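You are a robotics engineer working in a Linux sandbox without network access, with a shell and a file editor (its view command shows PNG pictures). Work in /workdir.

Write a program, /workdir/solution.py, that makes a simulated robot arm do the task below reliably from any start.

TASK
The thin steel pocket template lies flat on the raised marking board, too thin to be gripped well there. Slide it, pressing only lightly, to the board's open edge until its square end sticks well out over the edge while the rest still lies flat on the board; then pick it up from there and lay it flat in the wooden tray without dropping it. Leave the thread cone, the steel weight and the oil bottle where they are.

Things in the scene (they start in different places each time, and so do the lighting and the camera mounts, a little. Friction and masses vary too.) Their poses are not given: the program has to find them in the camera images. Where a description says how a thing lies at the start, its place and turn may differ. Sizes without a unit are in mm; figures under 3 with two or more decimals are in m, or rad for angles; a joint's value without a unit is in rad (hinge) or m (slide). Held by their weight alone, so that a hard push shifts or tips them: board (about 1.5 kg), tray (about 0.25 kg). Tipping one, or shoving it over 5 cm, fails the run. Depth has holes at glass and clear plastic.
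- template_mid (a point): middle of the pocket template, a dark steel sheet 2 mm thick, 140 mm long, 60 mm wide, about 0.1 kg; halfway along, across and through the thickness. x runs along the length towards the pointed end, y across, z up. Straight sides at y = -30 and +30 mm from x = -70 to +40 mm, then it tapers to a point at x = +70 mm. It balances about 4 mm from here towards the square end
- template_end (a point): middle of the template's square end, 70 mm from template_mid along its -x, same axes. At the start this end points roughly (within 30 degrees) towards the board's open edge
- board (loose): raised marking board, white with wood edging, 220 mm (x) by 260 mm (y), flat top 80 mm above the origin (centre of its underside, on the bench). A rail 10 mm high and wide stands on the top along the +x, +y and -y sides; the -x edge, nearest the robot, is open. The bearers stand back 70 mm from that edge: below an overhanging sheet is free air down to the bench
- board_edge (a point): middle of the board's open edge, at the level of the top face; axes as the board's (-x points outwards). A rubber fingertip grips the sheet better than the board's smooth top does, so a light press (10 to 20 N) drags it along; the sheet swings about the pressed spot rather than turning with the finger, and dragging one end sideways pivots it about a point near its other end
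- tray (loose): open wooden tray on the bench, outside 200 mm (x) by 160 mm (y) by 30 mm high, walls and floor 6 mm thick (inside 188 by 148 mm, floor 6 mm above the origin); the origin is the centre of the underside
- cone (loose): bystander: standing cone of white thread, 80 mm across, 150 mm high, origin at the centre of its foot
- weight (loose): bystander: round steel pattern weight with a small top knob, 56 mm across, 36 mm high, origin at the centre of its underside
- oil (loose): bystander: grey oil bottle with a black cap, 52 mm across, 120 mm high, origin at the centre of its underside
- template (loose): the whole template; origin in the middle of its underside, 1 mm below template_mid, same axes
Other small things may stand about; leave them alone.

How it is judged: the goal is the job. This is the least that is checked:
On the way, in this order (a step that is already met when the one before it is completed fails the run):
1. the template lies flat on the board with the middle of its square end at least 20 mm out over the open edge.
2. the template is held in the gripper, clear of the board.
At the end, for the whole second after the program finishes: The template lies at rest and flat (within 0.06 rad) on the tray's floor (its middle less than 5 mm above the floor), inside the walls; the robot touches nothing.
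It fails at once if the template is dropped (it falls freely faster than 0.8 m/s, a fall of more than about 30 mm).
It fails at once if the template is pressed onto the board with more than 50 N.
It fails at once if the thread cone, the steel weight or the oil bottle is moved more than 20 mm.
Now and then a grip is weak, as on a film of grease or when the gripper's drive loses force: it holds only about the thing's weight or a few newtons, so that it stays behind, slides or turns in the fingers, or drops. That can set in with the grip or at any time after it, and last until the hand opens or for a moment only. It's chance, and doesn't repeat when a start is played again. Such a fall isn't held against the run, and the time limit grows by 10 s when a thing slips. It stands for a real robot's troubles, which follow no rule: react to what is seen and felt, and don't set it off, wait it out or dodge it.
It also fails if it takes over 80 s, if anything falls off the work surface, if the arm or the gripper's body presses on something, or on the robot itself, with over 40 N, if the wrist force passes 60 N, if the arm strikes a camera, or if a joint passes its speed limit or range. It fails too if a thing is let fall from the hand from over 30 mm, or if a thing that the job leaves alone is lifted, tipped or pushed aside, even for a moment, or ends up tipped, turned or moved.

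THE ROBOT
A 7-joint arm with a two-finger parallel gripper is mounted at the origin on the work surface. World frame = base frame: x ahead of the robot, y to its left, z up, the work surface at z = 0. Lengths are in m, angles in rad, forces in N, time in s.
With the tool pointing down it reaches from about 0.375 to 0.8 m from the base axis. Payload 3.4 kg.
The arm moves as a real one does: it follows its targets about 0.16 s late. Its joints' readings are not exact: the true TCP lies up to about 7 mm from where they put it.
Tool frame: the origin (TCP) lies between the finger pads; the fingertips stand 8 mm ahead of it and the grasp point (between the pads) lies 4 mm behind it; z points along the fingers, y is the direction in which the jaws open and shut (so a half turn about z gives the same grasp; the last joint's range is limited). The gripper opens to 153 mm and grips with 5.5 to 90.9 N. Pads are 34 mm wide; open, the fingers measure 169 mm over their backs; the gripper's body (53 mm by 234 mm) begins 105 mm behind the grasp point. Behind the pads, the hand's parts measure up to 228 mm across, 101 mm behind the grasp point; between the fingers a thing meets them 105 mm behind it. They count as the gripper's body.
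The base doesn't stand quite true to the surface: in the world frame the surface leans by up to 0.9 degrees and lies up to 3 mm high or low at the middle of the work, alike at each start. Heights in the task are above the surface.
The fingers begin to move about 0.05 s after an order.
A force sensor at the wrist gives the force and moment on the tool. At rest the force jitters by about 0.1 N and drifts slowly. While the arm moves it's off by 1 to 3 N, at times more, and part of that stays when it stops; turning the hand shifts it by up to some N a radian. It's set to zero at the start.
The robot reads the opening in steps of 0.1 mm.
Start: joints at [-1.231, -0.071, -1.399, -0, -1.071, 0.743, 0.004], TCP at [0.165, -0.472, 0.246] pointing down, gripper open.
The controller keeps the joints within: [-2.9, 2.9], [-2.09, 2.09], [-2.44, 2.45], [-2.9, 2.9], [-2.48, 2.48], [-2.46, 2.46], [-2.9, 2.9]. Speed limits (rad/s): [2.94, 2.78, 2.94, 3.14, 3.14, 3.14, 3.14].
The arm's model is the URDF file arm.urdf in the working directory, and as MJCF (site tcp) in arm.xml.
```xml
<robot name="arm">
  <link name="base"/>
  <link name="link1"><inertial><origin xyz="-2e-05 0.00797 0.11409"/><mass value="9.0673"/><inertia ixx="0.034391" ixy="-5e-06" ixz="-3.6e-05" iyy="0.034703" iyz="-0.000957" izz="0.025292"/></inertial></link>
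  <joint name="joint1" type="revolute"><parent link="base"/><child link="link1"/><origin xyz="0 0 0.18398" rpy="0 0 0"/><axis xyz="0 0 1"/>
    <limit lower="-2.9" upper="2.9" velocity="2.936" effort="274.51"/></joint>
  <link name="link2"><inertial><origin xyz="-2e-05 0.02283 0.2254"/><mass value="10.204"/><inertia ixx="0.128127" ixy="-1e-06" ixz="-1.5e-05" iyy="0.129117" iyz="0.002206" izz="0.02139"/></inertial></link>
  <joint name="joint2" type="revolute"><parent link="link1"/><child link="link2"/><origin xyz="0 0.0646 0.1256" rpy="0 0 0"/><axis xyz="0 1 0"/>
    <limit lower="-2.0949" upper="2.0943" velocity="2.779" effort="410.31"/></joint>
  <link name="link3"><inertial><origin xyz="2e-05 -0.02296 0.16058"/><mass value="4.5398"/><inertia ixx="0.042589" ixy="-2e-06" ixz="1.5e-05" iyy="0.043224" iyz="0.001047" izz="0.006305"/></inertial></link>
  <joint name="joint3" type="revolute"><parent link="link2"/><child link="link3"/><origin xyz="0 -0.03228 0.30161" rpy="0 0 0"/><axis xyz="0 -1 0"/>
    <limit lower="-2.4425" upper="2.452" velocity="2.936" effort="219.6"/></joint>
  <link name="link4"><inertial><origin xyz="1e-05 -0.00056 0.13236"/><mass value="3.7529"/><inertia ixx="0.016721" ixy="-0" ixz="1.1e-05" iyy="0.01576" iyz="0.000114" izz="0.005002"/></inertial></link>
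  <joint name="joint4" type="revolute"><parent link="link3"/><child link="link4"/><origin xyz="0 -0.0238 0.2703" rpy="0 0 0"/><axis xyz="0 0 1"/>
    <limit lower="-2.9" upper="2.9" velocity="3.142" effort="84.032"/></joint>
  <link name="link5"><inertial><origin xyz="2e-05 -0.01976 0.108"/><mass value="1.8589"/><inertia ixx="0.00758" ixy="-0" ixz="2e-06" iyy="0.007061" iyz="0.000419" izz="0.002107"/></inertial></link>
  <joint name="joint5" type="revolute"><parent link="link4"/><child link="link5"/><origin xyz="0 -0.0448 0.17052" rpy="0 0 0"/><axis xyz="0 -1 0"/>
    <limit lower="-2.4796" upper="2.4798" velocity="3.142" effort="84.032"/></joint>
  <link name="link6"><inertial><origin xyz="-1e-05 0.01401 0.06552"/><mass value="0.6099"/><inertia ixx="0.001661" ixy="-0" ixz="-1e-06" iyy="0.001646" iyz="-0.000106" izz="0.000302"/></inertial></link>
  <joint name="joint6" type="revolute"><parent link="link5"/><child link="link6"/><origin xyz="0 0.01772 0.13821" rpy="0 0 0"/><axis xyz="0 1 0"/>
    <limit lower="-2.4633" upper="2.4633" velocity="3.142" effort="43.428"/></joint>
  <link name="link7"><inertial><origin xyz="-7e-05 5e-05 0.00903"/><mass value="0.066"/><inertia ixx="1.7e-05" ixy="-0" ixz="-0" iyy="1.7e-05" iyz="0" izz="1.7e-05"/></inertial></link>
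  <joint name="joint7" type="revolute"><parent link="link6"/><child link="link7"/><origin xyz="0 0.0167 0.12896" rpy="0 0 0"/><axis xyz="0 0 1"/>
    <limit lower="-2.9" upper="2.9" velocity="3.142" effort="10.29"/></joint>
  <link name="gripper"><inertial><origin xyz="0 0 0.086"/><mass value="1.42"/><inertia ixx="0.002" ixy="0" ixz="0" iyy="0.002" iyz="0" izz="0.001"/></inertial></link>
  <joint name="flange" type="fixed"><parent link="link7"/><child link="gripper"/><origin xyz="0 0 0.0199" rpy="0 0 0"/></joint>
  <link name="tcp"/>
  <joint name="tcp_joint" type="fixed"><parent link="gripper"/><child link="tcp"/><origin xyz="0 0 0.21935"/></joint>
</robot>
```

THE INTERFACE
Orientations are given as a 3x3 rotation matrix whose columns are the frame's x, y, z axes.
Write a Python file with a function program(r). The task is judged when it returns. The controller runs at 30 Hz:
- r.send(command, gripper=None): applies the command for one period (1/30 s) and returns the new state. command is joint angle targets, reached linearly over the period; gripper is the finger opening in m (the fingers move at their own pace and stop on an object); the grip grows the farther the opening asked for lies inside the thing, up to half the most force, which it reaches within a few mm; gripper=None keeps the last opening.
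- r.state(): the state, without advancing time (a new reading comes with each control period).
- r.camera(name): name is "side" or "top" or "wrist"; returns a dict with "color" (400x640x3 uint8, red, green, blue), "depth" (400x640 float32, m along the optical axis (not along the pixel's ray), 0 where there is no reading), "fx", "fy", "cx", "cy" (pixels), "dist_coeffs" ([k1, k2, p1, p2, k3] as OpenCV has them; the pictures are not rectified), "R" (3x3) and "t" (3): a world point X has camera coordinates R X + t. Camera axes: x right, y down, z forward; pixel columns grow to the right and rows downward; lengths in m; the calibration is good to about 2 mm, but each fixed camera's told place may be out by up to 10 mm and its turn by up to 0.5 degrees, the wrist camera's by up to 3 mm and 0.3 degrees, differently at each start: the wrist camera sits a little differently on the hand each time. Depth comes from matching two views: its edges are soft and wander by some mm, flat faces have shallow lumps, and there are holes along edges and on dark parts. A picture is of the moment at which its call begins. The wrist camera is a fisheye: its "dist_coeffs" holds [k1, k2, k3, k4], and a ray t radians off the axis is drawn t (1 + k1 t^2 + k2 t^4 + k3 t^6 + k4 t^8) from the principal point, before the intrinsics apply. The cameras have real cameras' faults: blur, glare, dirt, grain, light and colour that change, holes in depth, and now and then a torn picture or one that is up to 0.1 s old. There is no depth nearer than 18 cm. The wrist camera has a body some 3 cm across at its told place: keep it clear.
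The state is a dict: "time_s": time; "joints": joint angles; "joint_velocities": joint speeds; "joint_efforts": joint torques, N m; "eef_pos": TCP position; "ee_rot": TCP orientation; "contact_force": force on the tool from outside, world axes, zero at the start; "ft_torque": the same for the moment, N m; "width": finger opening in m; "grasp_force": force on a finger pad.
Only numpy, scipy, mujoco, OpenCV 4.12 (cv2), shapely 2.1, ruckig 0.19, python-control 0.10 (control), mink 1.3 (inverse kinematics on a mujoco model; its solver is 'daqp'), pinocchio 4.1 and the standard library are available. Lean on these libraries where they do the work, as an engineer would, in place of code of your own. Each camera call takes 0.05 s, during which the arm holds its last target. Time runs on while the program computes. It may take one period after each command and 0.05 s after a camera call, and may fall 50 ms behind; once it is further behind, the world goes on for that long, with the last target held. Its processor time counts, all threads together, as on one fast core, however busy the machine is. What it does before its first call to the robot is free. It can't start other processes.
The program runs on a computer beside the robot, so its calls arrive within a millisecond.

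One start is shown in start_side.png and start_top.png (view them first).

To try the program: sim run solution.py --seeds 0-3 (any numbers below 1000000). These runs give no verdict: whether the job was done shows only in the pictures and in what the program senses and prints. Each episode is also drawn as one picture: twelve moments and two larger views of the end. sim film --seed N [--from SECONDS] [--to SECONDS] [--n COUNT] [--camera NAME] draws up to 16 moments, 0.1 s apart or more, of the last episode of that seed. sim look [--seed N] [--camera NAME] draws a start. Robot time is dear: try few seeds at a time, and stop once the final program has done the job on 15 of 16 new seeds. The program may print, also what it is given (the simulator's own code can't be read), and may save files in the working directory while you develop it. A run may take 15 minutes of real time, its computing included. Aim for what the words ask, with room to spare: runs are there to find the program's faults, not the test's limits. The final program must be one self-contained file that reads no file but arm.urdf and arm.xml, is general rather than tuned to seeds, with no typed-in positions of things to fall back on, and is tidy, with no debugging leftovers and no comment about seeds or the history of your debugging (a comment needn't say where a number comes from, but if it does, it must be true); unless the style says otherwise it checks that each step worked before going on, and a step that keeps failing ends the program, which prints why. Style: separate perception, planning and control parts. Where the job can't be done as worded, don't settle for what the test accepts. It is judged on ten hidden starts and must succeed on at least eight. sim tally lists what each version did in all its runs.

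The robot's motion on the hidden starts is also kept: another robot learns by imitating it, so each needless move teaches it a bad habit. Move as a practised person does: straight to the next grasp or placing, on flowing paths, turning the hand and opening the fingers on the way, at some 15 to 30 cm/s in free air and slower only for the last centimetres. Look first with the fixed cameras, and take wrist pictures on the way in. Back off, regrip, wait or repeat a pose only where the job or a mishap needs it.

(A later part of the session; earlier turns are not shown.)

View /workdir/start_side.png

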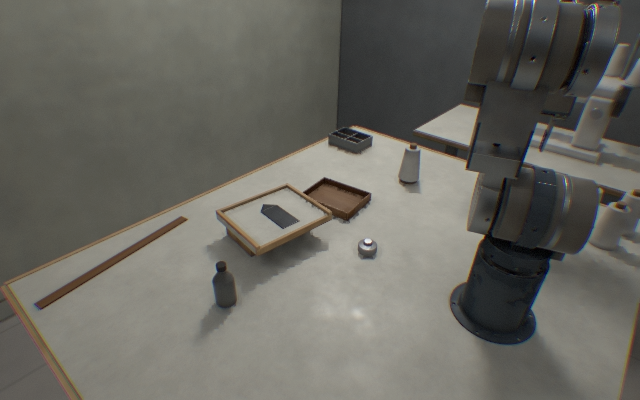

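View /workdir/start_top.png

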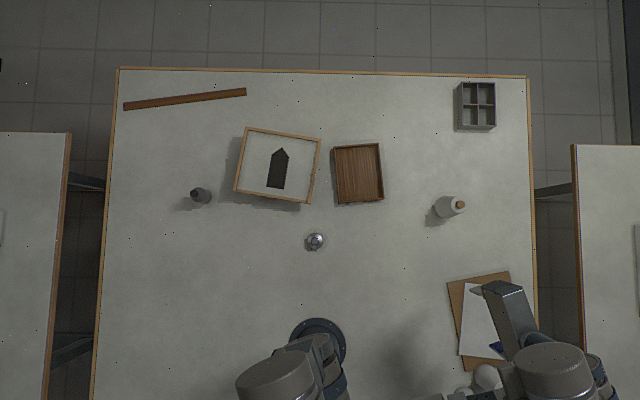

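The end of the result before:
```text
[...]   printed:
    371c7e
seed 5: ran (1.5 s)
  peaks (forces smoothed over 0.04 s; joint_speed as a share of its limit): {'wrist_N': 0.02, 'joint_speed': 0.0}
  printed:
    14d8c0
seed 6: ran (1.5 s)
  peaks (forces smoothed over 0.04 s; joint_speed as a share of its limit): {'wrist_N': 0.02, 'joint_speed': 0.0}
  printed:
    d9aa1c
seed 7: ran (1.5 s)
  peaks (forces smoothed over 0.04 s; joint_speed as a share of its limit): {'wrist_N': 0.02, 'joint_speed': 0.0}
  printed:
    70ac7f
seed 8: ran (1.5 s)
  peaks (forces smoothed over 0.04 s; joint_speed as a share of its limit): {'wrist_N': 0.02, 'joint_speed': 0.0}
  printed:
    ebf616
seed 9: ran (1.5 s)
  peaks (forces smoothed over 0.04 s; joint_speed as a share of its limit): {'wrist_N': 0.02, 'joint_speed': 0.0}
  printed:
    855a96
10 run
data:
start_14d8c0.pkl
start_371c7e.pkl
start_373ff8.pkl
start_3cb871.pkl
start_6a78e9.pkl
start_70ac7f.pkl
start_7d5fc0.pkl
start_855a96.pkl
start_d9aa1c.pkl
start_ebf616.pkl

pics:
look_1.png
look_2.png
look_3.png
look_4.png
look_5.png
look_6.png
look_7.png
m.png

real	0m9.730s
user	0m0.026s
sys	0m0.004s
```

```bash
cd /workdir; i=0; for h in 7d5fc0 6a78e9 373ff8 3cb871 371c7e 14d8c0 d9aa1c 70ac7f ebf616 855a96; do mv data/start_$h.pkl data/s$i.pkl; i=$((i+1)); done
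cat > dev/v1.py <<'E'
import pickle,numpy as np,cv2
np.set_printoptions(precision=4,suppress=True)
d=pickle.load(open('data/s0.pkl','rb'))
print(d['state'])
for n in('top','side','wrist'):
    c=d[n];print(n,{k:v for k,v in c.items() if k not in('color','depth')}, 'pos',-c['R'].T@c['t'])
s=d['state'];c=d['wrist'];Rt=np.array(s['ee_rot']);print(Rt.T@(-c['R'].T@c['t']-s['eef_pos']),Rt.T@c['R'].T)
def cloud(c):
    u,v=np.meshgrid(np.arange(640.),np.arange(400.))
    K=np.array([[c['fx'],0,c['cx']],[0,c['fy'],c['cy']],[0,0,1]])
    p=cv2.undistortPoints(np.stack([u,v],-1).reshape(-1,1,2),K,np.array(c['dist_coeffs'])).reshape(400,640,2)
    X=np.dstack([p,np.ones((400,640))])*c['depth'][...,None]
    return (X-c['t'])@c['R']
rows=[]
for i in (0,3,7):
    d=pickle.load(open(f'data/s{i}.pkl','rb'))
    for n in ('top','side'):
        c=d[n];P=cloud(c);z=cv2.applyColorMap(np.clip((P[...,2]+.02)/.14*255,0,255).astype(np.uint8),cv2.COLORMAP_TURBO);z[c['depth']==0]=0
        sl=np.s_[100:280,170:490] if n=='top' else np.s_[130:310,170:490]
        rows.append(cv2.resize(np.hstack([c['color'][...,::-1][sl],z[sl]]),None,fx=2,fy=2,interpolation=cv2.INTER_NEAREST))
cv2.imwrite('pics/m.png',np.vstack(rows[:4]))
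E
python dev/v1.py
```

View /workdir/pics/m.png

```text
{'time_s': 0.0, 'joints': array([-1.2313, -0.0705, -1.3995,  0.0001, -1.0712,  0.7428,  0.0037]), 'joint_velocities': array([-0.0039, -0.0016, -0.0031, -0.0003,  0.0024,  0.0069,  0.0006]), 'joint_efforts': array([  0.2848, -37.0358,  41.2923,  -1.2888,   3.2883,  -0.0008,
         0.0418]), 'eef_pos': array([ 0.1646, -0.4716,  0.2458]), 'ee_rot': array([[-0.3295,  0.9441, -0.0004],
       [ 0.9441,  0.3295,  0.0014],
       [ 0.0015,  0.0001, -1.    ]]), 'contact_force': array([0., 0., 0.]), 'ft_torque': array([-0.0036, -0.0023, -0.0054]), 'grasp_force': 0.0, 'width': 0.15284999999999999}
top {'fx': 366.35, 'fy': 366.46, 'cx': 321.98, 'cy': 193.03, 'dist_coeffs': array([-0.0326,  0.0369, -0.0002, -0.0002, -0.0128]), 'R': array([[-0.0102, -0.9999, -0.0032],
       [-0.9969,  0.0104, -0.0782],
       [ 0.0782,  0.0024, -0.9969]]), 't': array([-0.0031,  0.523 ,  1.2408])} pos [ 0.4243 -0.0115  1.2779]
side {'fx': 385.01666666666665, 'fy': 385.1333333333334, 'cx': 322.5444444444445, 'cy': 201.2722222222222, 'dist_coeffs': array([ 0.0059, -0.0444, -0.0001, -0.0001,  0.03  ]), 'R': array([[-0.7859, -0.6179,  0.0236],
       [-0.3594,  0.4254, -0.8306],
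       [ 0.5032, -0.6613, -0.5564]]), 't': array([0.4004, 0.2424, 0.9552])} pos [-0.0788  0.7759  0.7234]
wrist {'fx': 213.0, 'fy': 213.1, 'cx': 319.5, 'cy': 199.5, 'dist_coeffs': array([-0.0129, -0.0052,  0.    ,  0.    ]), 'R': array([[-0.9443, -0.329 ,  0.0006],
       [-0.3181,  0.9136,  0.2531],
       [-0.0838,  0.2388, -0.9674]]), 't': array([-0.015 ,  0.4511,  0.578 ])} pos [ 0.1778 -0.5551  0.445 ]
[-0.0829 -0.0151 -0.1993] [[ 0.0006  0.9678  0.2517]
 [-1.      0.0008 -0.0005]
 [-0.0007 -0.2517  0.9678]]
```

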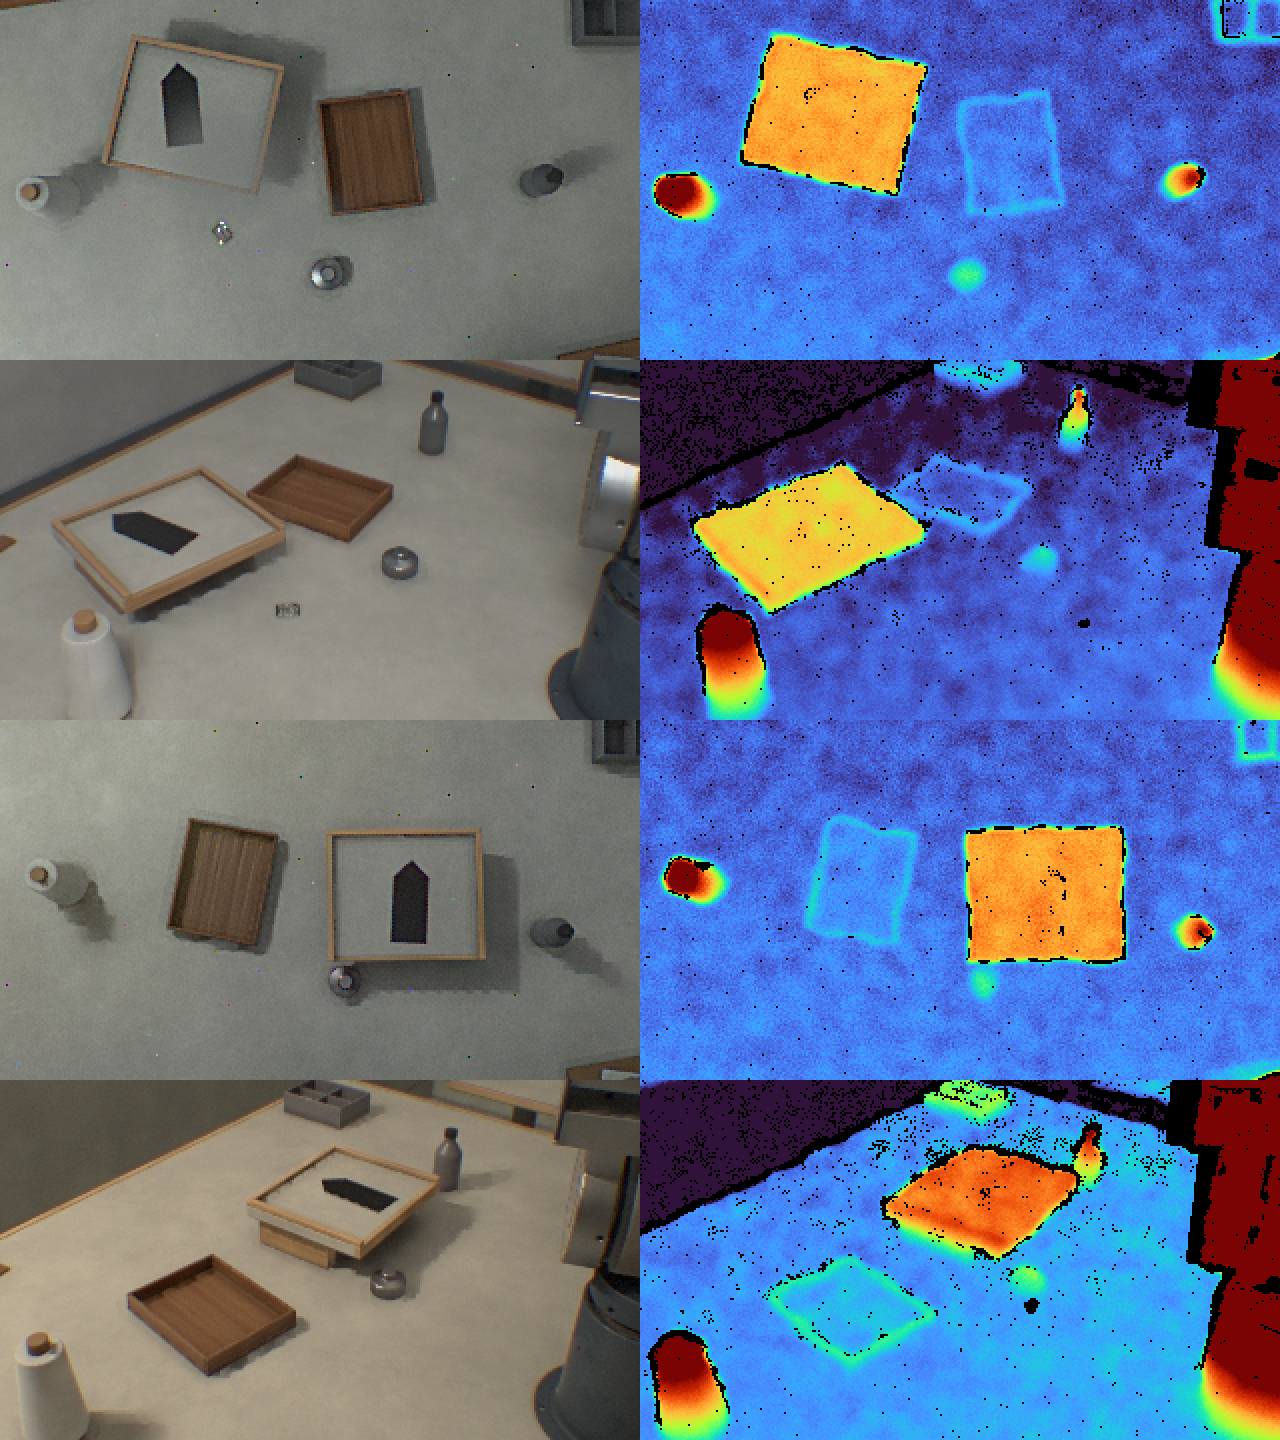

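```bash
cd /workdir; cat > dev/p0.py <<'E'
import cv2, numpy as np
from dataclasses import dataclass
from scipy.spatial.transform import Rotation
SHEET=np.array([[-.07,-.03],[.04,-.03],[.07,0],[.04,.03],[-.07,.03]])
def rot2(a): return np.array([[np.cos(a),-np.sin(a)],[np.sin(a),np.cos(a)]])
def wrap(a,p=2*np.pi): return (a+p/2)%p-p/2
def rect(l,w): return np.array([[-l,-w],[l,-w],[l,w],[-l,w]])/2
class View:
    def __init__(s,c,fish):
        s.c=c;s.color=c['color'];s.depth=c['depth'];s.R=np.asarray(c['R']);s.t=np.asarray(c['t']);s.fish=fish
        s.K=np.array([[c['fx'],0,c['cx']],[0,c['fy'],c['cy']],[0,0,1]]);s.D=np.asarray(c['dist_coeffs'],float)
        s.lens=cv2.fisheye if fish else cv2
    def cloud(s,step=1):
        v,u=np.mgrid[0:400:step,0:640:step];d=s.depth[::step,::step];ok=d>0
        p=s.lens.undistortPoints(np.stack([u[ok],v[ok]],-1).reshape(-1,1,2).astype(float),s.K,s.D).reshape(-1,2)
        return (np.c_[p,np.ones(len(p))]*d[ok][:,None]-s.t)@s.R, s.color[::step,::step][ok]
    def ortho(s,pose,z,half,res):
        n=[int(round(2*h/res))+1 for h in half];A=np.zeros((3,3));A[:2,:2]=rot2(pose[2])*res
        A[:,2]=[*(pose[:2]-rot2(pose[2])@half),z]
        H=s.R@A;H[:,2]+=s.t
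        m=s.lens.initUndistortRectifyMap(s.K,s.D,np.linalg.inv(H),np.eye(3),tuple(n),cv2.CV_32FC1)
        return cv2.remap(s.color,*m,cv2.INTER_LINEAR)
def coarse(v):
    P,C=v.cloud();k=(P[:,0]>.2)&(P[:,0]<.92)&(abs(P[:,1])<.55);P=P[k];C=C[k].astype(float)
    A=np.c_[P[:,:2],np.ones(len(P))];inl=abs(P[:,2])<.03
    for t in(.012,.006,.005):
        pl=np.linalg.lstsq(A[inl][::5],P[inl,2][::5],rcond=None)[0];h=P[:,2]-A@pl;inl=abs(h)<t
    res=.005;ij=((P[:,:2]-[.2,-.55])/res).astype(int)
    def blobs(m):
        g=np.zeros((221,145),np.uint8);g[ij[m,1],ij[m,0]]=1
        g=cv2.morphologyEx(cv2.morphologyEx(g,cv2.MORPH_CLOSE,np.ones((3,3))),cv2.MORPH_OPEN,np.ones((5,5)))
        for c in cv2.findContours(g,cv2.RETR_EXTERNAL,cv2.CHAIN_APPROX_NONE)[0]:
            (x,y),(a,b),an=cv2.minAreaRect(((c[:,0]+.5)*res+[.2,-.55]).astype(np.float32));an=np.radians(an)
            if a<b:a,b,an=b,a,an+np.pi/2
            yield np.array([x,y,wrap(an,np.pi)]),a,b
    bb=min(blobs((h>.06)&(h<.11)),key=lambda b:abs(b[1]-.26)+abs(b[2]-.22))
    wood=np.log((C[:,0]+4)/(C[:,2]+4));wood-=np.median(wood[inl])
    tt=min(blobs((wood>.25)&(h<.045)),key=lambda b:abs(b[1]-.2)+abs(b[2]-.16))
    b=bb[0].copy();b[2]=wrap(b[2]+np.pi/2,np.pi)
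    zb=pl@[*b[:2],1]+.08
    o=v.ortho(b,zb,np.array([.095,.11]),.002).astype(float).mean(2)
    m=(o<.7*np.median(o)).astype(np.uint8);m=cv2.morphologyEx(m,cv2.MORPH_OPEN,np.ones((5,5)))
    n,l,st,_=cv2.connectedComponentsWithStats(m);y,x=np.nonzero(l==1+np.argmax(st[1:,4]));q=np.c_[x,y]*.002-[.095,.11]
    e=np.linalg.eigh(np.cov(q.T))[1][:,1];a=wrap(np.arctan2(e[1],e[0]),np.pi);c=q.mean(0)+.0072*rot2(a)[:,0]
    return b,zb,np.array([*(b[:2]+rot2(b[2])@c),b[2]+a]),tt[0],pl,bb[1:],tt[1:],c,a,len(q)*4,P[h>.1]
if __name__=='__main__':
    import pickle,time
    np.set_printoptions(precision=3,suppress=True)
    for i in range(10):
        d=pickle.load(open(f'data/s{i}.pkl','rb'));t=time.time();r=coarse(View(d['top'],False));print(i,*[np.array(x) for x in r[:-1]],round(time.time()-t,3))
E
python dev/p0.py
```

```text
0 [ 0.646  0.179 -0.231] 0.07692068629805773 [0.663 0.196 0.048] [ 0.583 -0.122  0.091] [-0.015  0.007  0.005] [0.268 0.227] [0.203 0.167] [0.012 0.021] 0.27944122093156354 7012 0.062
1 [ 0.588 -0.187  0.188] 0.07626498284981467 [ 0.567 -0.168  0.051] [0.653 0.203 0.   ] [-0.016  0.012  0.008] [0.269 0.225] [0.2  0.16] [-0.018  0.022] -0.13680059929888788 7336 0.038
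2 [ 0.605  0.177 -0.171] 0.0929732366576198 [ 0.607  0.178 -0.243] [ 0.566 -0.193 -0.227] [-0.01   0.006  0.018] [0.267 0.224] [0.203 0.165] [0.002 0.001] -0.07203833525490122 7284 0.032
3 [ 0.525 -0.154  0.026] 0.07938759212490548 [ 0.51  -0.163 -0.02 ] [ 0.538  0.162 -0.142] [-0.014 -0.     0.007] [0.26  0.221] [0.214 0.163] [-0.015 -0.008] -0.0458996135855525 7472 0.033
4 [ 0.63   0.224 -0.183] 0.06698310249246356 [ 0.634  0.253 -0.249] [ 0.569 -0.167 -0.185] [-0.014  0.007 -0.005] [0.271 0.228] [0.204 0.164] [-0.001  0.03 ] -0.06616050742148971 7452 0.034
5 [ 0.623 -0.129 -0.091] 0.07549482369185063 [ 0.636 -0.118 -0.158] [ 0.649  0.118 -0.227] [-0.014  0.005  0.005] [0.268 0.225] [0.208 0.165] [0.012 0.012] -0.06746004246395998 7316 0.036
6 [ 0.604  0.164 -0.053] 0.07495496050320422 [ 0.588  0.127 -0.501] [ 0.619 -0.116 -0.062] [-0.012  0.001  0.002] [0.266 0.227] [0.205 0.165] [-0.014 -0.038] -0.44865655768442103 7588 0.035
7 [ 0.588 -0.105 -0.119] 0.07834238736284893 [ 0.584 -0.118 -0.334] [0.616 0.183 0.153] [-0.006  0.005  0.002] [0.268 0.226] [0.202 0.165] [-0.002 -0.013] -0.21470628670529646 7352 0.034
8 [0.589 0.2   0.111] 0.07954090072073375 [ 0.59   0.175 -0.165] [ 0.637 -0.213 -0.055] [-0.013  0.003  0.007] [0.268 0.229] [0.207 0.164] [-0.002 -0.024] -0.2756465865340889 7596 0.034
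9 [ 0.651 -0.142  0.103] 0.07371263598123995 [ 0.648 -0.141 -0.322] [0.588 0.139 0.172] [-0.012  0.004  0.002] [0.267 0.225] [0.203 0.167] [-0.003  0.002] -0.4249816943901763 7412 0.034
```

```bash
cd /workdir; cat > dev/arm0.py <<'E'
import mujoco, mink, ruckig, pickle
DT=1/30
def tool_rot(p):
    return Rotation.from_euler('ZYX',p[3:6]).as_matrix()@np.diag([-1.,1,-1])
class Arm:
    def __init__(s,r):
        s.r=r;s.model=mujoco.MjModel.from_xml_path('arm.xml');s.cfg=mink.Configuration(s.model)
        s.task=mink.FrameTask('tcp','site',1.,.5);s.post=mink.PostureTask(s.model,[0,.002,.002,.02,.002,.002,0]);s.lim=[mink.ConfigurationLimit(s.model)]
        s.otg=ruckig.Ruckig(6,DT);s.inp=ruckig.InputParameter(6);s.out=ruckig.OutputParameter(6);s.log=[];s.pics=[]
        s.s=r.state();s.cfg.update(np.array(s.s['joints']));s.post.set_target(np.array([0,.3,-1.2,0,-1.,.64,0]))
        s.pose=np.r_[s.s['eef_pos'],Rotation.from_matrix(s.s['ee_rot']@np.diag([-1.,1,-1])).as_euler('ZYX')];s.inp.current_position=s.pose;s.grip=None
    def send(s,p):
        s.pose=np.array(p);s.task.set_target(mink.SE3.from_rotation_and_translation(mink.SO3.from_matrix(tool_rot(p)),s.pose[:3]))
        for _ in range(2): s.cfg.integrate_inplace(mink.solve_ik(s.cfg,[s.task,s.post],1.,'daqp',damping=1e-4,limits=s.lim),1.)
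        s.s=s.r.send(s.cfg.q,s.grip);s.log.append(dict(s.s,cmd=s.pose.copy(),q=s.cfg.q.copy(),tag=s.tag))
    def move(s,p,v=.25,a=.7):
        i=s.inp;i.current_position=s.pose;i.current_velocity=[0]*6;i.current_acceleration=[0]*6;i.target_position=list(p);i.max_velocity=[v]*3+[1]*3;i.max_acceleration=[a]*3+[3]*3;i.max_jerk=[5]*3+[20]*3;i.synchronization=ruckig.Synchronization.Phase
        while 1:
            res=s.otg.update(i,s.out);s.out.pass_to_input(i);s.send(s.out.new_position)
            if res!=ruckig.Result.Working:break
    def hold(s,n):
        for _ in range(n):s.send(s.pose)
    def pic(s,n='wrist'):
        c=s.r.camera(n);s.pics.append((s.tag,n,c,s.s));return View(c,n=='wrist')
def blob(v,b,zb):
    o=v.ortho(b,zb,np.array([.09,.1]),.002).astype(float).mean(2)
    m=(o<.6*np.median(o)).astype(np.uint8);m=cv2.morphologyEx(m,cv2.MORPH_OPEN,np.ones((5,5)))
    n,l,st,_=cv2.connectedComponentsWithStats(m);y,x=np.nonzero(l==1+np.argmax(st[1:,4]));q=np.c_[x,y]*.002-[.09,.1]
    e=np.linalg.eigh(np.cov(q.T))[1][:,1];a=wrap(np.arctan2(e[1],e[0]),np.pi);c=q.mean(0)+.0072*rot2(a)[:,0]
    print('blob',len(q)*4,c,a)
    return np.array([*(b[:2]+rot2(b[2])@c),b[2]+a])
E
cat > dev/e1b.py <<'E'
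def program(r):
    np.set_printoptions(precision=4,suppress=True)
    A=Arm(r);A.tag='start'
    try: go(A)
    finally: pickle.dump((A.log,A.pics),open('data/e1.pkl','wb'))
def go(A):
    b,zb,sh,tr,pl,*_=coarse(A.pic('top'));print(b,zb,sh,tr)
    A.grip=.03;A.tag='transit'
    A.move([*(sh[:2]-.05*rot2(sh[2])[:,0]),.21,sh[2],0,0]);A.hold(8);A.tag='high';v=A.pic()
    P,_=v.cloud(4);q=(P[:,:2]-b[:2])@rot2(b[2]);k=(abs(q[:,0])<.08)&(abs(q[:,1])<.1)&(abs(P[:,2]-zb)<.03);zb=np.median(P[k,2]);print('zb',zb)
    sh=blob(v,b,zb);print(sh)
    A.move([*sh[:2],zb+.05,sh[2],0,0]);A.hold(8);A.tag='hover';A.pic()
    A.move([*sh[:2],zb+.02,sh[2],0,0]);A.hold(8);f0=A.s['contact_force'].copy();A.tag='desc'
    p=A.pose.copy()
    while A.s['contact_force'][2]-f0[2]<3 and p[2]>zb-.005: p[2]-=.008*DT;A.send(p)
    A.tag='press';A.hold(8)
    def reg(): p[2]+=np.clip((A.s['contact_force'][2]-f0[2]-13)*.0004,-.01,.01)*DT
    for i in range(30): reg();A.send(p)
    A.pic();A.tag='drag'
    q=(sh[:2]-b[:2])@rot2(b[2]);goal=b[:2]+rot2(b[2])@[-.11+.04,q[1]];p0=p.copy()
    for u in np.linspace(0,1,60):
        w=u*u*(3-2*u);p[:2]=p0[:2]+w*(goal-p0[:2]);p[3]=p0[3]+w*(b[2]-p0[3]);reg();A.send(p)
    A.hold(8);A.pic();A.tag='lift';p[2]+=.02;A.move(p);A.grip=.08;A.hold(20);A.pic();A.pic('side');A.pic('top')
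E
(sed '/^if __name__/,$d' dev/p0.py; cat dev/arm0.py dev/e1b.py) > e1.py; sim run e1.py --seeds 6
cat > dev/show.py <<'E'
import pickle,sys,numpy as np,cv2
np.set_printoptions(precision=2,suppress=True,linewidth=200)
log,pics=pickle.load(open(sys.argv[1],'rb'))
for i,l in enumerate(log):
    if l['tag'] in sys.argv[2].split(',') and i%int(sys.argv[3])==0: print(l['tag'],'%.2f'%l['time_s'],l['cmd'][:3]*1e3,l['eef_pos']*1e3,'F',l['contact_force'],'T',l['ft_torque']*10,'w %.1f g %.1f'%(l['width']*1e3,l['grasp_force']))
ims=[cv2.putText(p[2]['color'][...,::-1].copy(),p[0],(5,20),0,.6,(0,255,255)) for p in pics[1:]]
if len(ims)%2: ims.append(ims[0]*0)
cv2.imwrite('pics/m.png',np.vstack([np.hstack(ims[i:i+2]) for i in range(0,len(ims),2)]))
E
python dev/show.py data/e1.pkl desc,press,drag 2
```

View /workdir/pics/m.png

```text
seed 6: ran (13.23 s)
  peaks (forces smoothed over 0.04 s; joint_speed as a share of its limit): {'wrist_N': 16.55, 'joint_speed': 0.26}
  printed:
    [ 0.604   0.1643 -0.0526] 0.07495496050320422 [ 0.5882  0.1272 -0.5012] [ 0.6194 -0.1164 -0.0624]
    zb 0.08405561431685832
    blob 6380 [-0.009 -0.041] -0.4879126155249489
    [ 0.5929  0.1237 -0.5405]
seed 6 drawn, picture: /workdir/pics/film_11_6.png
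1 run
desc 5.45 [592.87 123.75 103.52] [592.9  123.76 103.9 ] F [-0.46  0.1   0.25] T [-0.09 -0.1   0.01] w 30.0 g 0.0
desc 5.52 [592.87 123.75 102.99] [593.05 123.78 103.91] F [-0.5   0.13  0.39] T [0.06 0.21 0.16] w 30.0 g 0.0
desc 5.58 [592.87 123.75 102.46] [593.34 123.84 103.92] F [-0.28 -0.11  0.35] T [ 0.14 -0.14 -0.17] w 30.0 g 0.0
desc 5.65 [592.87 123.75 101.92] [593.54 123.88 103.76] F [-0.31  0.07  0.24] T [-0.02 -0.17 -0.04] w 30.0 g 0.0
desc 5.72 [592.87 123.75 101.39] [593.51 123.88 103.35] F [-0.32  0.09  0.36] T [ 0.09 -0.22  0.06] w 30.0 g 0.0
desc 5.78 [592.87 123.75 100.86] [593.34 123.83 102.79] F [-0.71  0.05  0.2 ] T [-0.09  0.05  0.08] w 30.0 g 0.0
desc 5.85 [592.87 123.75 100.32] [593.2  123.8  102.25] F [-0.52 -0.17  0.15] T [ 0.15 -0.06  0.11] w 30.0 g 0.0
desc 5.92 [592.87 123.75  99.79] [593.12 123.79 101.65] F [-0.32 -0.01  0.22] T [0.06 0.12 0.01] w 30.0 g 0.0
desc 5.98 [592.87 123.75  99.26] [593.07 123.78 100.99] F [-0.31  0.25  0.1 ] T [0.08 0.07 0.21] w 30.0 g 0.0
desc 6.05 [592.87 123.75  98.72] [593.02 123.77 100.31] F [-0.4   0.17  0.21] T [ 0.13 -0.09  0.16] w 30.0 g 0.0
desc 6.12 [592.87 123.75  98.19] [592.96 123.75  99.63] F [-0.57  0.04  0.15] T [0.16 0.08 0.12] w 30.0 g 0.0
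desc 6.18 [592.87 123.75  97.66] [592.93 123.75  99.  ] F [-0.43  0.08  0.16] T [-0.04 -0.06  0.04] w 30.0 g 0.0
desc 6.25 [592.87 123.75  97.12] [592.9  123.75  98.41] F [-0.29  0.22  0.39] T [ 0.1  -0.12  0.11] w 30.0 g 0.0
desc 6.32 [592.87 123.75  96.59] [592.89 123.74  97.85] F [-0.15  0.3   0.08] T [ 0.18 -0.11  0.15] w 30.0 g 0.0
desc 6.38 [592.87 123.75  96.06] [592.89 123.74  97.3 ] F [-0.46  0.26  0.21] T [0.01 0.02 0.09] w 30.0 g 0.0
desc 6.45 [592.87 123.75  95.52] [592.89 123.74  96.77] F [-0.52 -0.05  0.12] T [ 0.12 -0.11 -0.07] w 30.0 g 0.0
desc 6.52 [592.87 123.75  94.99] [592.89 123.74  96.23] F [-0.5   0.04 -0.08] T [-0.04 -0.07  0.05] w 30.0 g 0.0
desc 6.58 [592.87 123.75  94.46] [592.89 123.74  95.7 ] F [-0.45 -0.01 -0.03] T [ 0.04 -0.09  0.04] w 30.0 g 0.0
desc 6.65 [592.87 123.75  93.92] [592.88 123.74  95.16] F [-0.56 -0.07 -0.2 ] T [0.04 0.04 0.03] w 30.0 g 0.0
desc 6.72 [592.87 123.75  93.39] [592.88 123.74  94.62] F [-0.34  0.1   0.08] T [ 0.21 -0.12  0.03] w 30.0 g 0.0
desc 6.78 [592.87 123.75  92.86] [592.88 123.75  94.09] F [-0.33  0.25  0.21] T [ 0.18 -0.02  0.02] w 30.0 g 0.0
desc 6.85 [592.87 123.75  92.32] [592.88 123.74  93.55] F [-0.31  0.21  0.09] T [ 0.03  0.06 -0.02] w 30.0 g 0.0
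desc 6.92 [592.87 123.75  91.79] [592.88 123.74  93.02] F [-0.41 -0.07  0.22] T [ 0.04 -0.02  0.15] w 30.0 g 0.0
press 6.98 [592.87 123.75  91.52] [592.89 123.74  92.69] F [-1.74 -0.07 11.92] T [-1.14  5.71  0.01] w 30.0 g 6.0
press 7.05 [592.87 123.75  91.52] [592.89 123.74  92.69] F [-2.14 -0.09 11.63] T [-1.33  6.88 -0.03] w 30.0 g 5.8
press 7.12 [592.87 123.75  91.52] [592.89 123.74  92.68] F [-2.51 -0.04 11.77] T [-1.59  7.57  0.09] w 30.0 g 5.9
press 7.18 [592.87 123.75  91.52] [592.89 123.74  92.69] F [-2.6  -0.26 11.81] T [-1.58  8.04 -0.  ] w 30.0 g 5.9
press 7.25 [592.87 123.75  91.5 ] [592.89 123.74  92.69] F [-2.77 -0.25 11.82] T [-1.8   8.18  0.12] w 30.0 g 5.9
press 7.32 [592.87 123.75  91.47] [592.89 123.74  92.69] F [-2.99 -0.22 11.89] T [-1.59  8.54  0.09] w 30.0 g 5.9
press 7.38 [592.87 123.75  91.43] [592.9  123.74  92.69] F [-2.79 -0.32 11.95] T [-1.9   8.57  0.1 ] w 30.0 g 5.9
press 7.45 [592.87 123.75  91.4 ] [592.9  123.74  92.69] F [-3.05 -0.28 12.44] T [-1.76  8.85 -0.03] w 30.0 g 6.2
press 7.52 [592.87 123.75  91.38] [592.9  123.74  92.68] F [-2.92 -0.35 12.79] T [-1.85  8.96  0.05] w 30.0 g 6.3
press 7.58 [592.87 123.75  91.37] [592.89 123.74  92.68] F [-3.05 -0.52 12.88] T [-1.82  9.28  0.12] w 30.0 g 6.4
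press 7.65 [592.87 123.75  91.36] [592.89 123.74  92.68] F [-3.2  -0.35 13.11] T [-1.85  9.3   0.13] w 30.0 g 6.5
press 7.72 [592.87 123.75  91.36] [592.9  123.74  92.68] F [-3.07 -0.42 13.33] T [-1.91  9.36  0.  ] w 30.0 g 6.5
press 7.78 [592.87 123.75  91.36] [592.9  123.74  92.68] F [-3.09 -0.19 13.26] T [-1.9   9.49  0.02] w 30.0 g 6.6
press 7.85 [592.87 123.75  91.36] [592.9  123.74  92.68] F [-3.2  -0.29 13.32] T [-1.88  9.54  0.13] w 30.0 g 6.6
press 7.92 [592.87 123.75  91.37] [592.9  123.74  92.68] F [-3.26 -0.4  13.25] T [-1.86  9.34  0.07] w 30.0 g 6.6
press 7.98 [592.87 123.75  91.37] [592.9  123.74  92.68] F [-3.21 -0.41 13.38] T [-1.88  9.49  0.02] w 30.0 g 6.6
press 8.05 [592.87 123.75  91.37] [592.89 123.74  92.68] F [-3.19 -0.32 13.38] T [-1.99  9.51  0.12] w 30.0 g 6.6
press 8.12 [592.87 123.75  91.37] [592.9  123.74  92.67] F [-3.22 -0.43 13.21] T [-1.91  9.39  0.06] w 30.0 g 6.6
press 8.18 [592.87 123.75  91.37] [592.89 123.74  92.68] F [-3.26 -0.39 13.36] T [-2.05  9.48 -0.  ] w 30.0 g 6.6
drag 8.30 [592.87 123.75  91.37] [593.   123.76  92.69] F [-2.53 -0.41 12.2 ] T [-2.08  7.78  0.16] w 30.0 g 6.1
drag 8.37 [592.67 123.76  91.35] [593.   123.76  92.68] F [-2.5  -0.43 12.72] T [-2.06  7.89  0.07] w 30.0 g 6.3
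drag 8.43 [592.07 123.79  91.34] [593.01 123.77  92.68] F [-2.59 -0.09 14.83] T [-1.57  8.58 -0.1 ] w 30.0 g 7.4
drag 8.50 [591.11 123.84  91.42] [593.03 123.78  92.66] F [-2.48  0.43 16.55] T [-0.49  8.2  -0.7 ] w 30.0 g 8.3
drag 8.57 [589.82 123.91  91.49] [593.12 123.8   92.68] F [-1.79  1.04 15.25] T [ 0.58  7.02 -0.83] w 30.0 g 7.5
drag 8.63 [588.22 123.99  91.54] [593.05 123.81  92.72] F [-0.77  2.53 13.87] T [ 4.86  3.79 -0.78] w 30.0 g 6.9
drag 8.70 [586.34 124.09  91.55] [592.84 123.85  92.77] F [ 1.85  1.59 12.36] T [ 2.41 -2.63 -0.29] w 30.0 g 5.9
drag 8.77 [584.21 124.2   91.52] [591.83 123.83  92.8 ] F [ 2.07  0.48 11.89] T [-0.24 -3.51 -0.15] w 30.0 g 5.8
drag 8.83 [581.87 124.32  91.48] [590.01 123.75  92.8 ] F [ 2.15  0.22 12.3 ] T [-0.79 -3.3  -0.16] w 30.0 g 6.0
drag 8.90 [579.33 124.46  91.46] [587.98 123.78  92.8 ] F [ 1.9  -0.06 12.3 ] T [-1.06 -3.4  -0.03] w 30.0 g 6.1
drag 8.97 [576.63 124.6   91.43] [585.75 123.88  92.81] F [ 2.42  0.37 12.45] T [-1.17 -3.29 -0.19] w 30.0 g 6.2
drag 9.03 [573.79 124.75  91.42] [583.31 124.02  92.83] F [ 2.31  0.11 13.01] T [-1.17 -3.41 -0.12] w 30.0 g 6.3
drag 9.10 [570.84 124.9   91.41] [580.71 124.17  92.84] F [ 2.1   0.11 12.76] T [-1.47 -3.49 -0.28] w 30.0 g 6.4
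drag 9.17 [567.82 125.06  91.4 ] [577.96 124.33  92.86] F [ 1.83 -0.05 13.39] T [-1.32 -3.43 -0.14] w 30.0 g 6.5
drag 9.23 [564.75 125.23  91.41] [575.1  124.5   92.87] F [ 2.15 -0.72 13.34] T [-1.29 -3.74 -0.17] w 30.0 g 6.6
drag 9.30 [561.65 125.39  91.4 ] [572.14 124.67  92.89] F [ 2.63 -0.05 13.41] T [-1.45 -4.03 -0.3 ] w 30.0 g 6.6
drag 9.37 [558.57 125.55  91.4 ] [569.12 124.85  92.9 ] F [ 2.77 -0.06 13.33] T [-1.19 -3.78 -0.32] w 30.0 g 6.7
drag 9.43 [555.51 125.71  91.4 ] [566.07 125.03  92.93] F [ 2.4   0.12 13.27] T [-1.01 -4.11 -0.36] w 30.0 g 6.7
drag 9.50 [552.53 125.87  91.41] [563.01 125.2   92.94] F [ 2.04 -0.14 13.3 ] T [-1.03 -3.9  -0.36] w 30.0 g 6.8
drag 9.57 [549.63 126.02  91.42] [559.98 125.37  92.96] F [ 2.33  0.2  13.54] T [-0.95 -4.26 -0.25] w 30.0 g 6.8
drag 9.63 [546.86 126.17  91.43] [557.   125.55  92.97] F [ 2.24 -0.14 13.43] T [-0.6  -4.27 -0.16] w 30.0 g 6.8
drag 9.70 [544.23 126.31  91.44] [554.11 125.72  92.98] F [ 2.24 -0.   13.14] T [-0.39 -4.31 -0.22] w 30.0 g 6.7
drag 9.77 [541.79 126.43  91.43] [551.32 125.87  92.97] F [ 2.13 -0.28 13.31] T [-0.24 -4.53 -0.28] w 30.0 g 6.6
drag 9.83 [539.55 126.55  91.44] [548.66 126.03  92.96] F [ 2.09 -0.01 13.26] T [-0.12 -4.65 -0.14] w 30.0 g 6.5
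drag 9.90 [537.54 126.66  91.43] [546.14 126.16  92.94] F [ 2.07  0.62 13.  ] T [ 0.12 -4.77 -0.15] w 30.0 g 6.4
drag 9.97 [535.8  126.75  91.43] [543.81 126.29  92.91] F [ 1.94  0.14 12.29] T [ 0.24 -4.68 -0.22] w 30.0 g 6.2
drag 10.03 [534.35 126.83  91.4 ] [541.69 126.39  92.85] F [ 2.33  0.06 12.18] T [ 0.54 -4.7  -0.08] w 30.0 g 6.1
drag 10.10 [533.22 126.89  91.38] [539.83 126.48  92.8 ] F [ 1.93  0.18 12.41] T [ 0.67 -4.73 -0.13] w 30.0 g 6.0
drag 10.17 [532.44 126.93  91.35] [538.24 126.56  92.75] F [ 2.07 -0.03 12.13] T [ 0.75 -4.67 -0.21] w 30.0 g 5.9
drag 10.23 [532.03 126.95  91.32] [536.99 126.62  92.69] F [ 2.08 -0.22 11.77] T [ 0.62 -4.71 -0.2 ] w 30.0 g 5.8
drag 10.30 [531.98 126.95  91.3 ] [536.09 126.67  92.65] F [ 2.06 -0.28 11.73] T [ 0.9  -4.97 -0.16] w 30.0 g 5.8
drag 10.37 [531.98 126.95  91.3 ] [535.57 126.7   92.63] F [ 1.61 -0.09 11.6 ] T [ 0.82 -4.8  -0.15] w 30.0 g 5.9
drag 10.43 [531.98 126.95  91.3 ] [535.35 126.72  92.62] F [ 1.77 -0.28 11.85] T [ 0.82 -5.   -0.26] w 30.0 g 5.9
drag 10.50 [531.98 126.95  91.3 ] [535.3  126.72  92.63] F [ 1.87 -0.06 12.1 ] T [ 0.93 -4.78 -0.25] w 30.0 g 6.0
```

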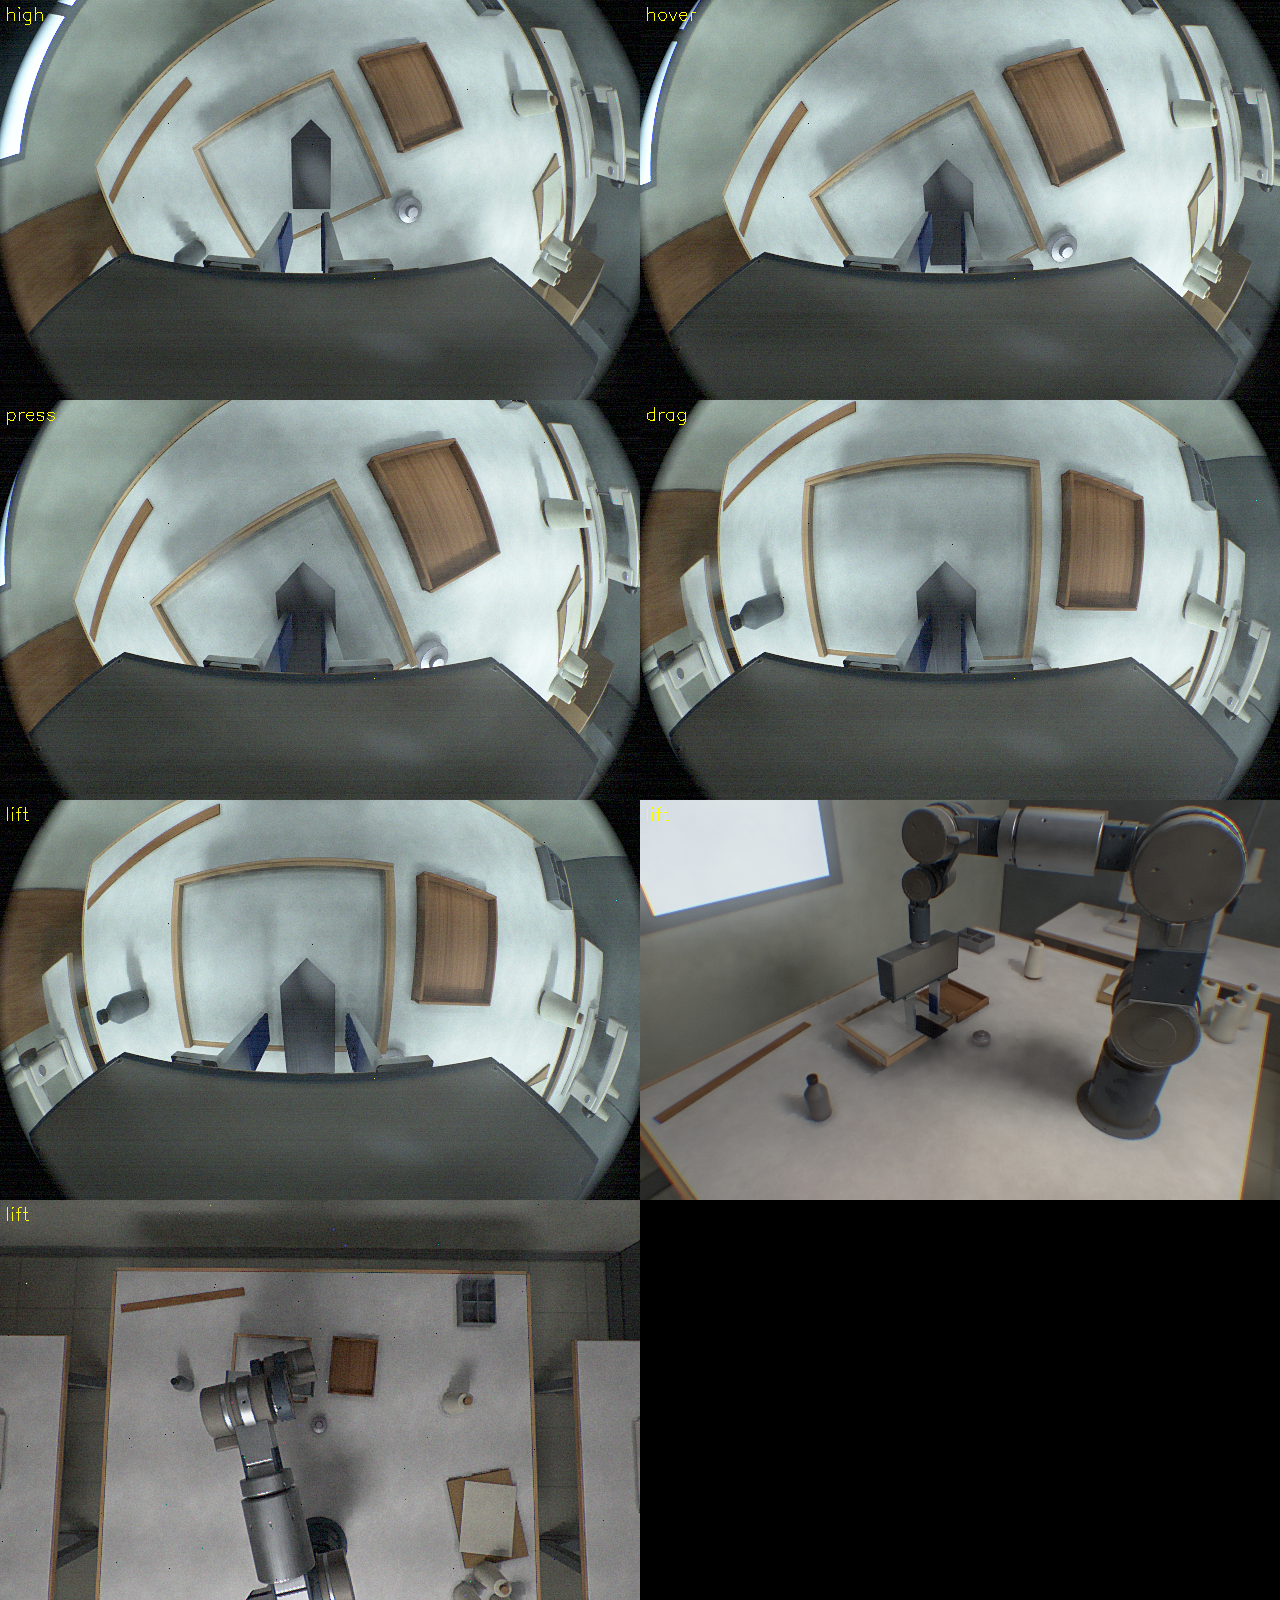

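```bash
cd /workdir; cat > dev/v2.py <<'E'
from p0 import *
import pickle
log,pics=pickle.load(open('data/e1.pkl','rb'))
b=np.array([ 0.604,0.1643,-0.0526]);t=np.array([ 0.6194,-0.1164,-0.0624])
a=[View(pics[i][2],True).ortho(b,.0827,np.array([.17,.16]),.0005) for i in(1,4)]
c=[View(pics[i][2],True).ortho(t,.0327,np.array([.17,.11]),.0005) for i in(1,4)]
cv2.imwrite('pics/m.png',np.vstack([np.hstack(a),np.hstack(c)])[...,::-1])
for i in (1,2,3,4,5):
  P,C=View(pics[i][2],True).cloud(2);q=(P[:,:2]-b[:2])@rot2(b[2]);k=(abs(q[:,0])<.08)&(abs(q[:,1])<.1)&(abs(P[:,2]-.083)<.01)&(C.mean(1)>120)
  A=np.c_[q,np.ones(len(q))];pl=np.linalg.lstsq(A[k],P[k,2],rcond=None)[0];print(pl,np.std(A[k]@pl-P[k,2]),k.sum())
  k=(np.hypot(*q.T)<.4)&(abs(P[:,2]-.003)<.012);pl=np.linalg.lstsq(A[k],P[k,2],rcond=None)[0];print('  bench',pl,np.std(A[k]@pl-P[k,2]),k.sum())
  q=(P[:,:2]-t[:2])@rot2(t[2]);k=(abs(q[:,0])<.07)&(abs(q[:,1])<.04);print('  tray',np.median(P[k,2]))
E
python dev/v2.py
```

View /workdir/pics/m.png

```text
[-0.01199994  0.00404395  0.08371219] 0.0008104908996171584 2202
  bench [-0.01131414  0.00021995  0.00409254] 0.0023676471029639217 11372
  tray 0.008055852980727233
[-0.01401608  0.00493224  0.08422184] 0.0008252169561709909 2319
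  bench [-0.01367651 -0.00012041  0.00482129] 0.0024494613115961716 12771
  tray 0.008490445706985419
[-0.01325406  0.00501268  0.08432478] 0.0007371713340201631 2727
  bench [-0.01390742 -0.00063868  0.00497878] 0.0024982645876459163 13392
  tray 0.008633821879033058
[0.00036845 0.00310317 0.0843734 ] 0.0006967886127664677 5588
  bench [-0.0151384  -0.00122615  0.0050228 ] 0.0025181456926225494 10683
  tray 0.0085638247833127
[-0.01304712  0.00343747  0.08389885] 0.0007341555773125005 4818
  bench [-0.01483967 -0.00121748  0.0048916 ] 0.002460448354440985 10897
  tray 0.00850767760896234
```

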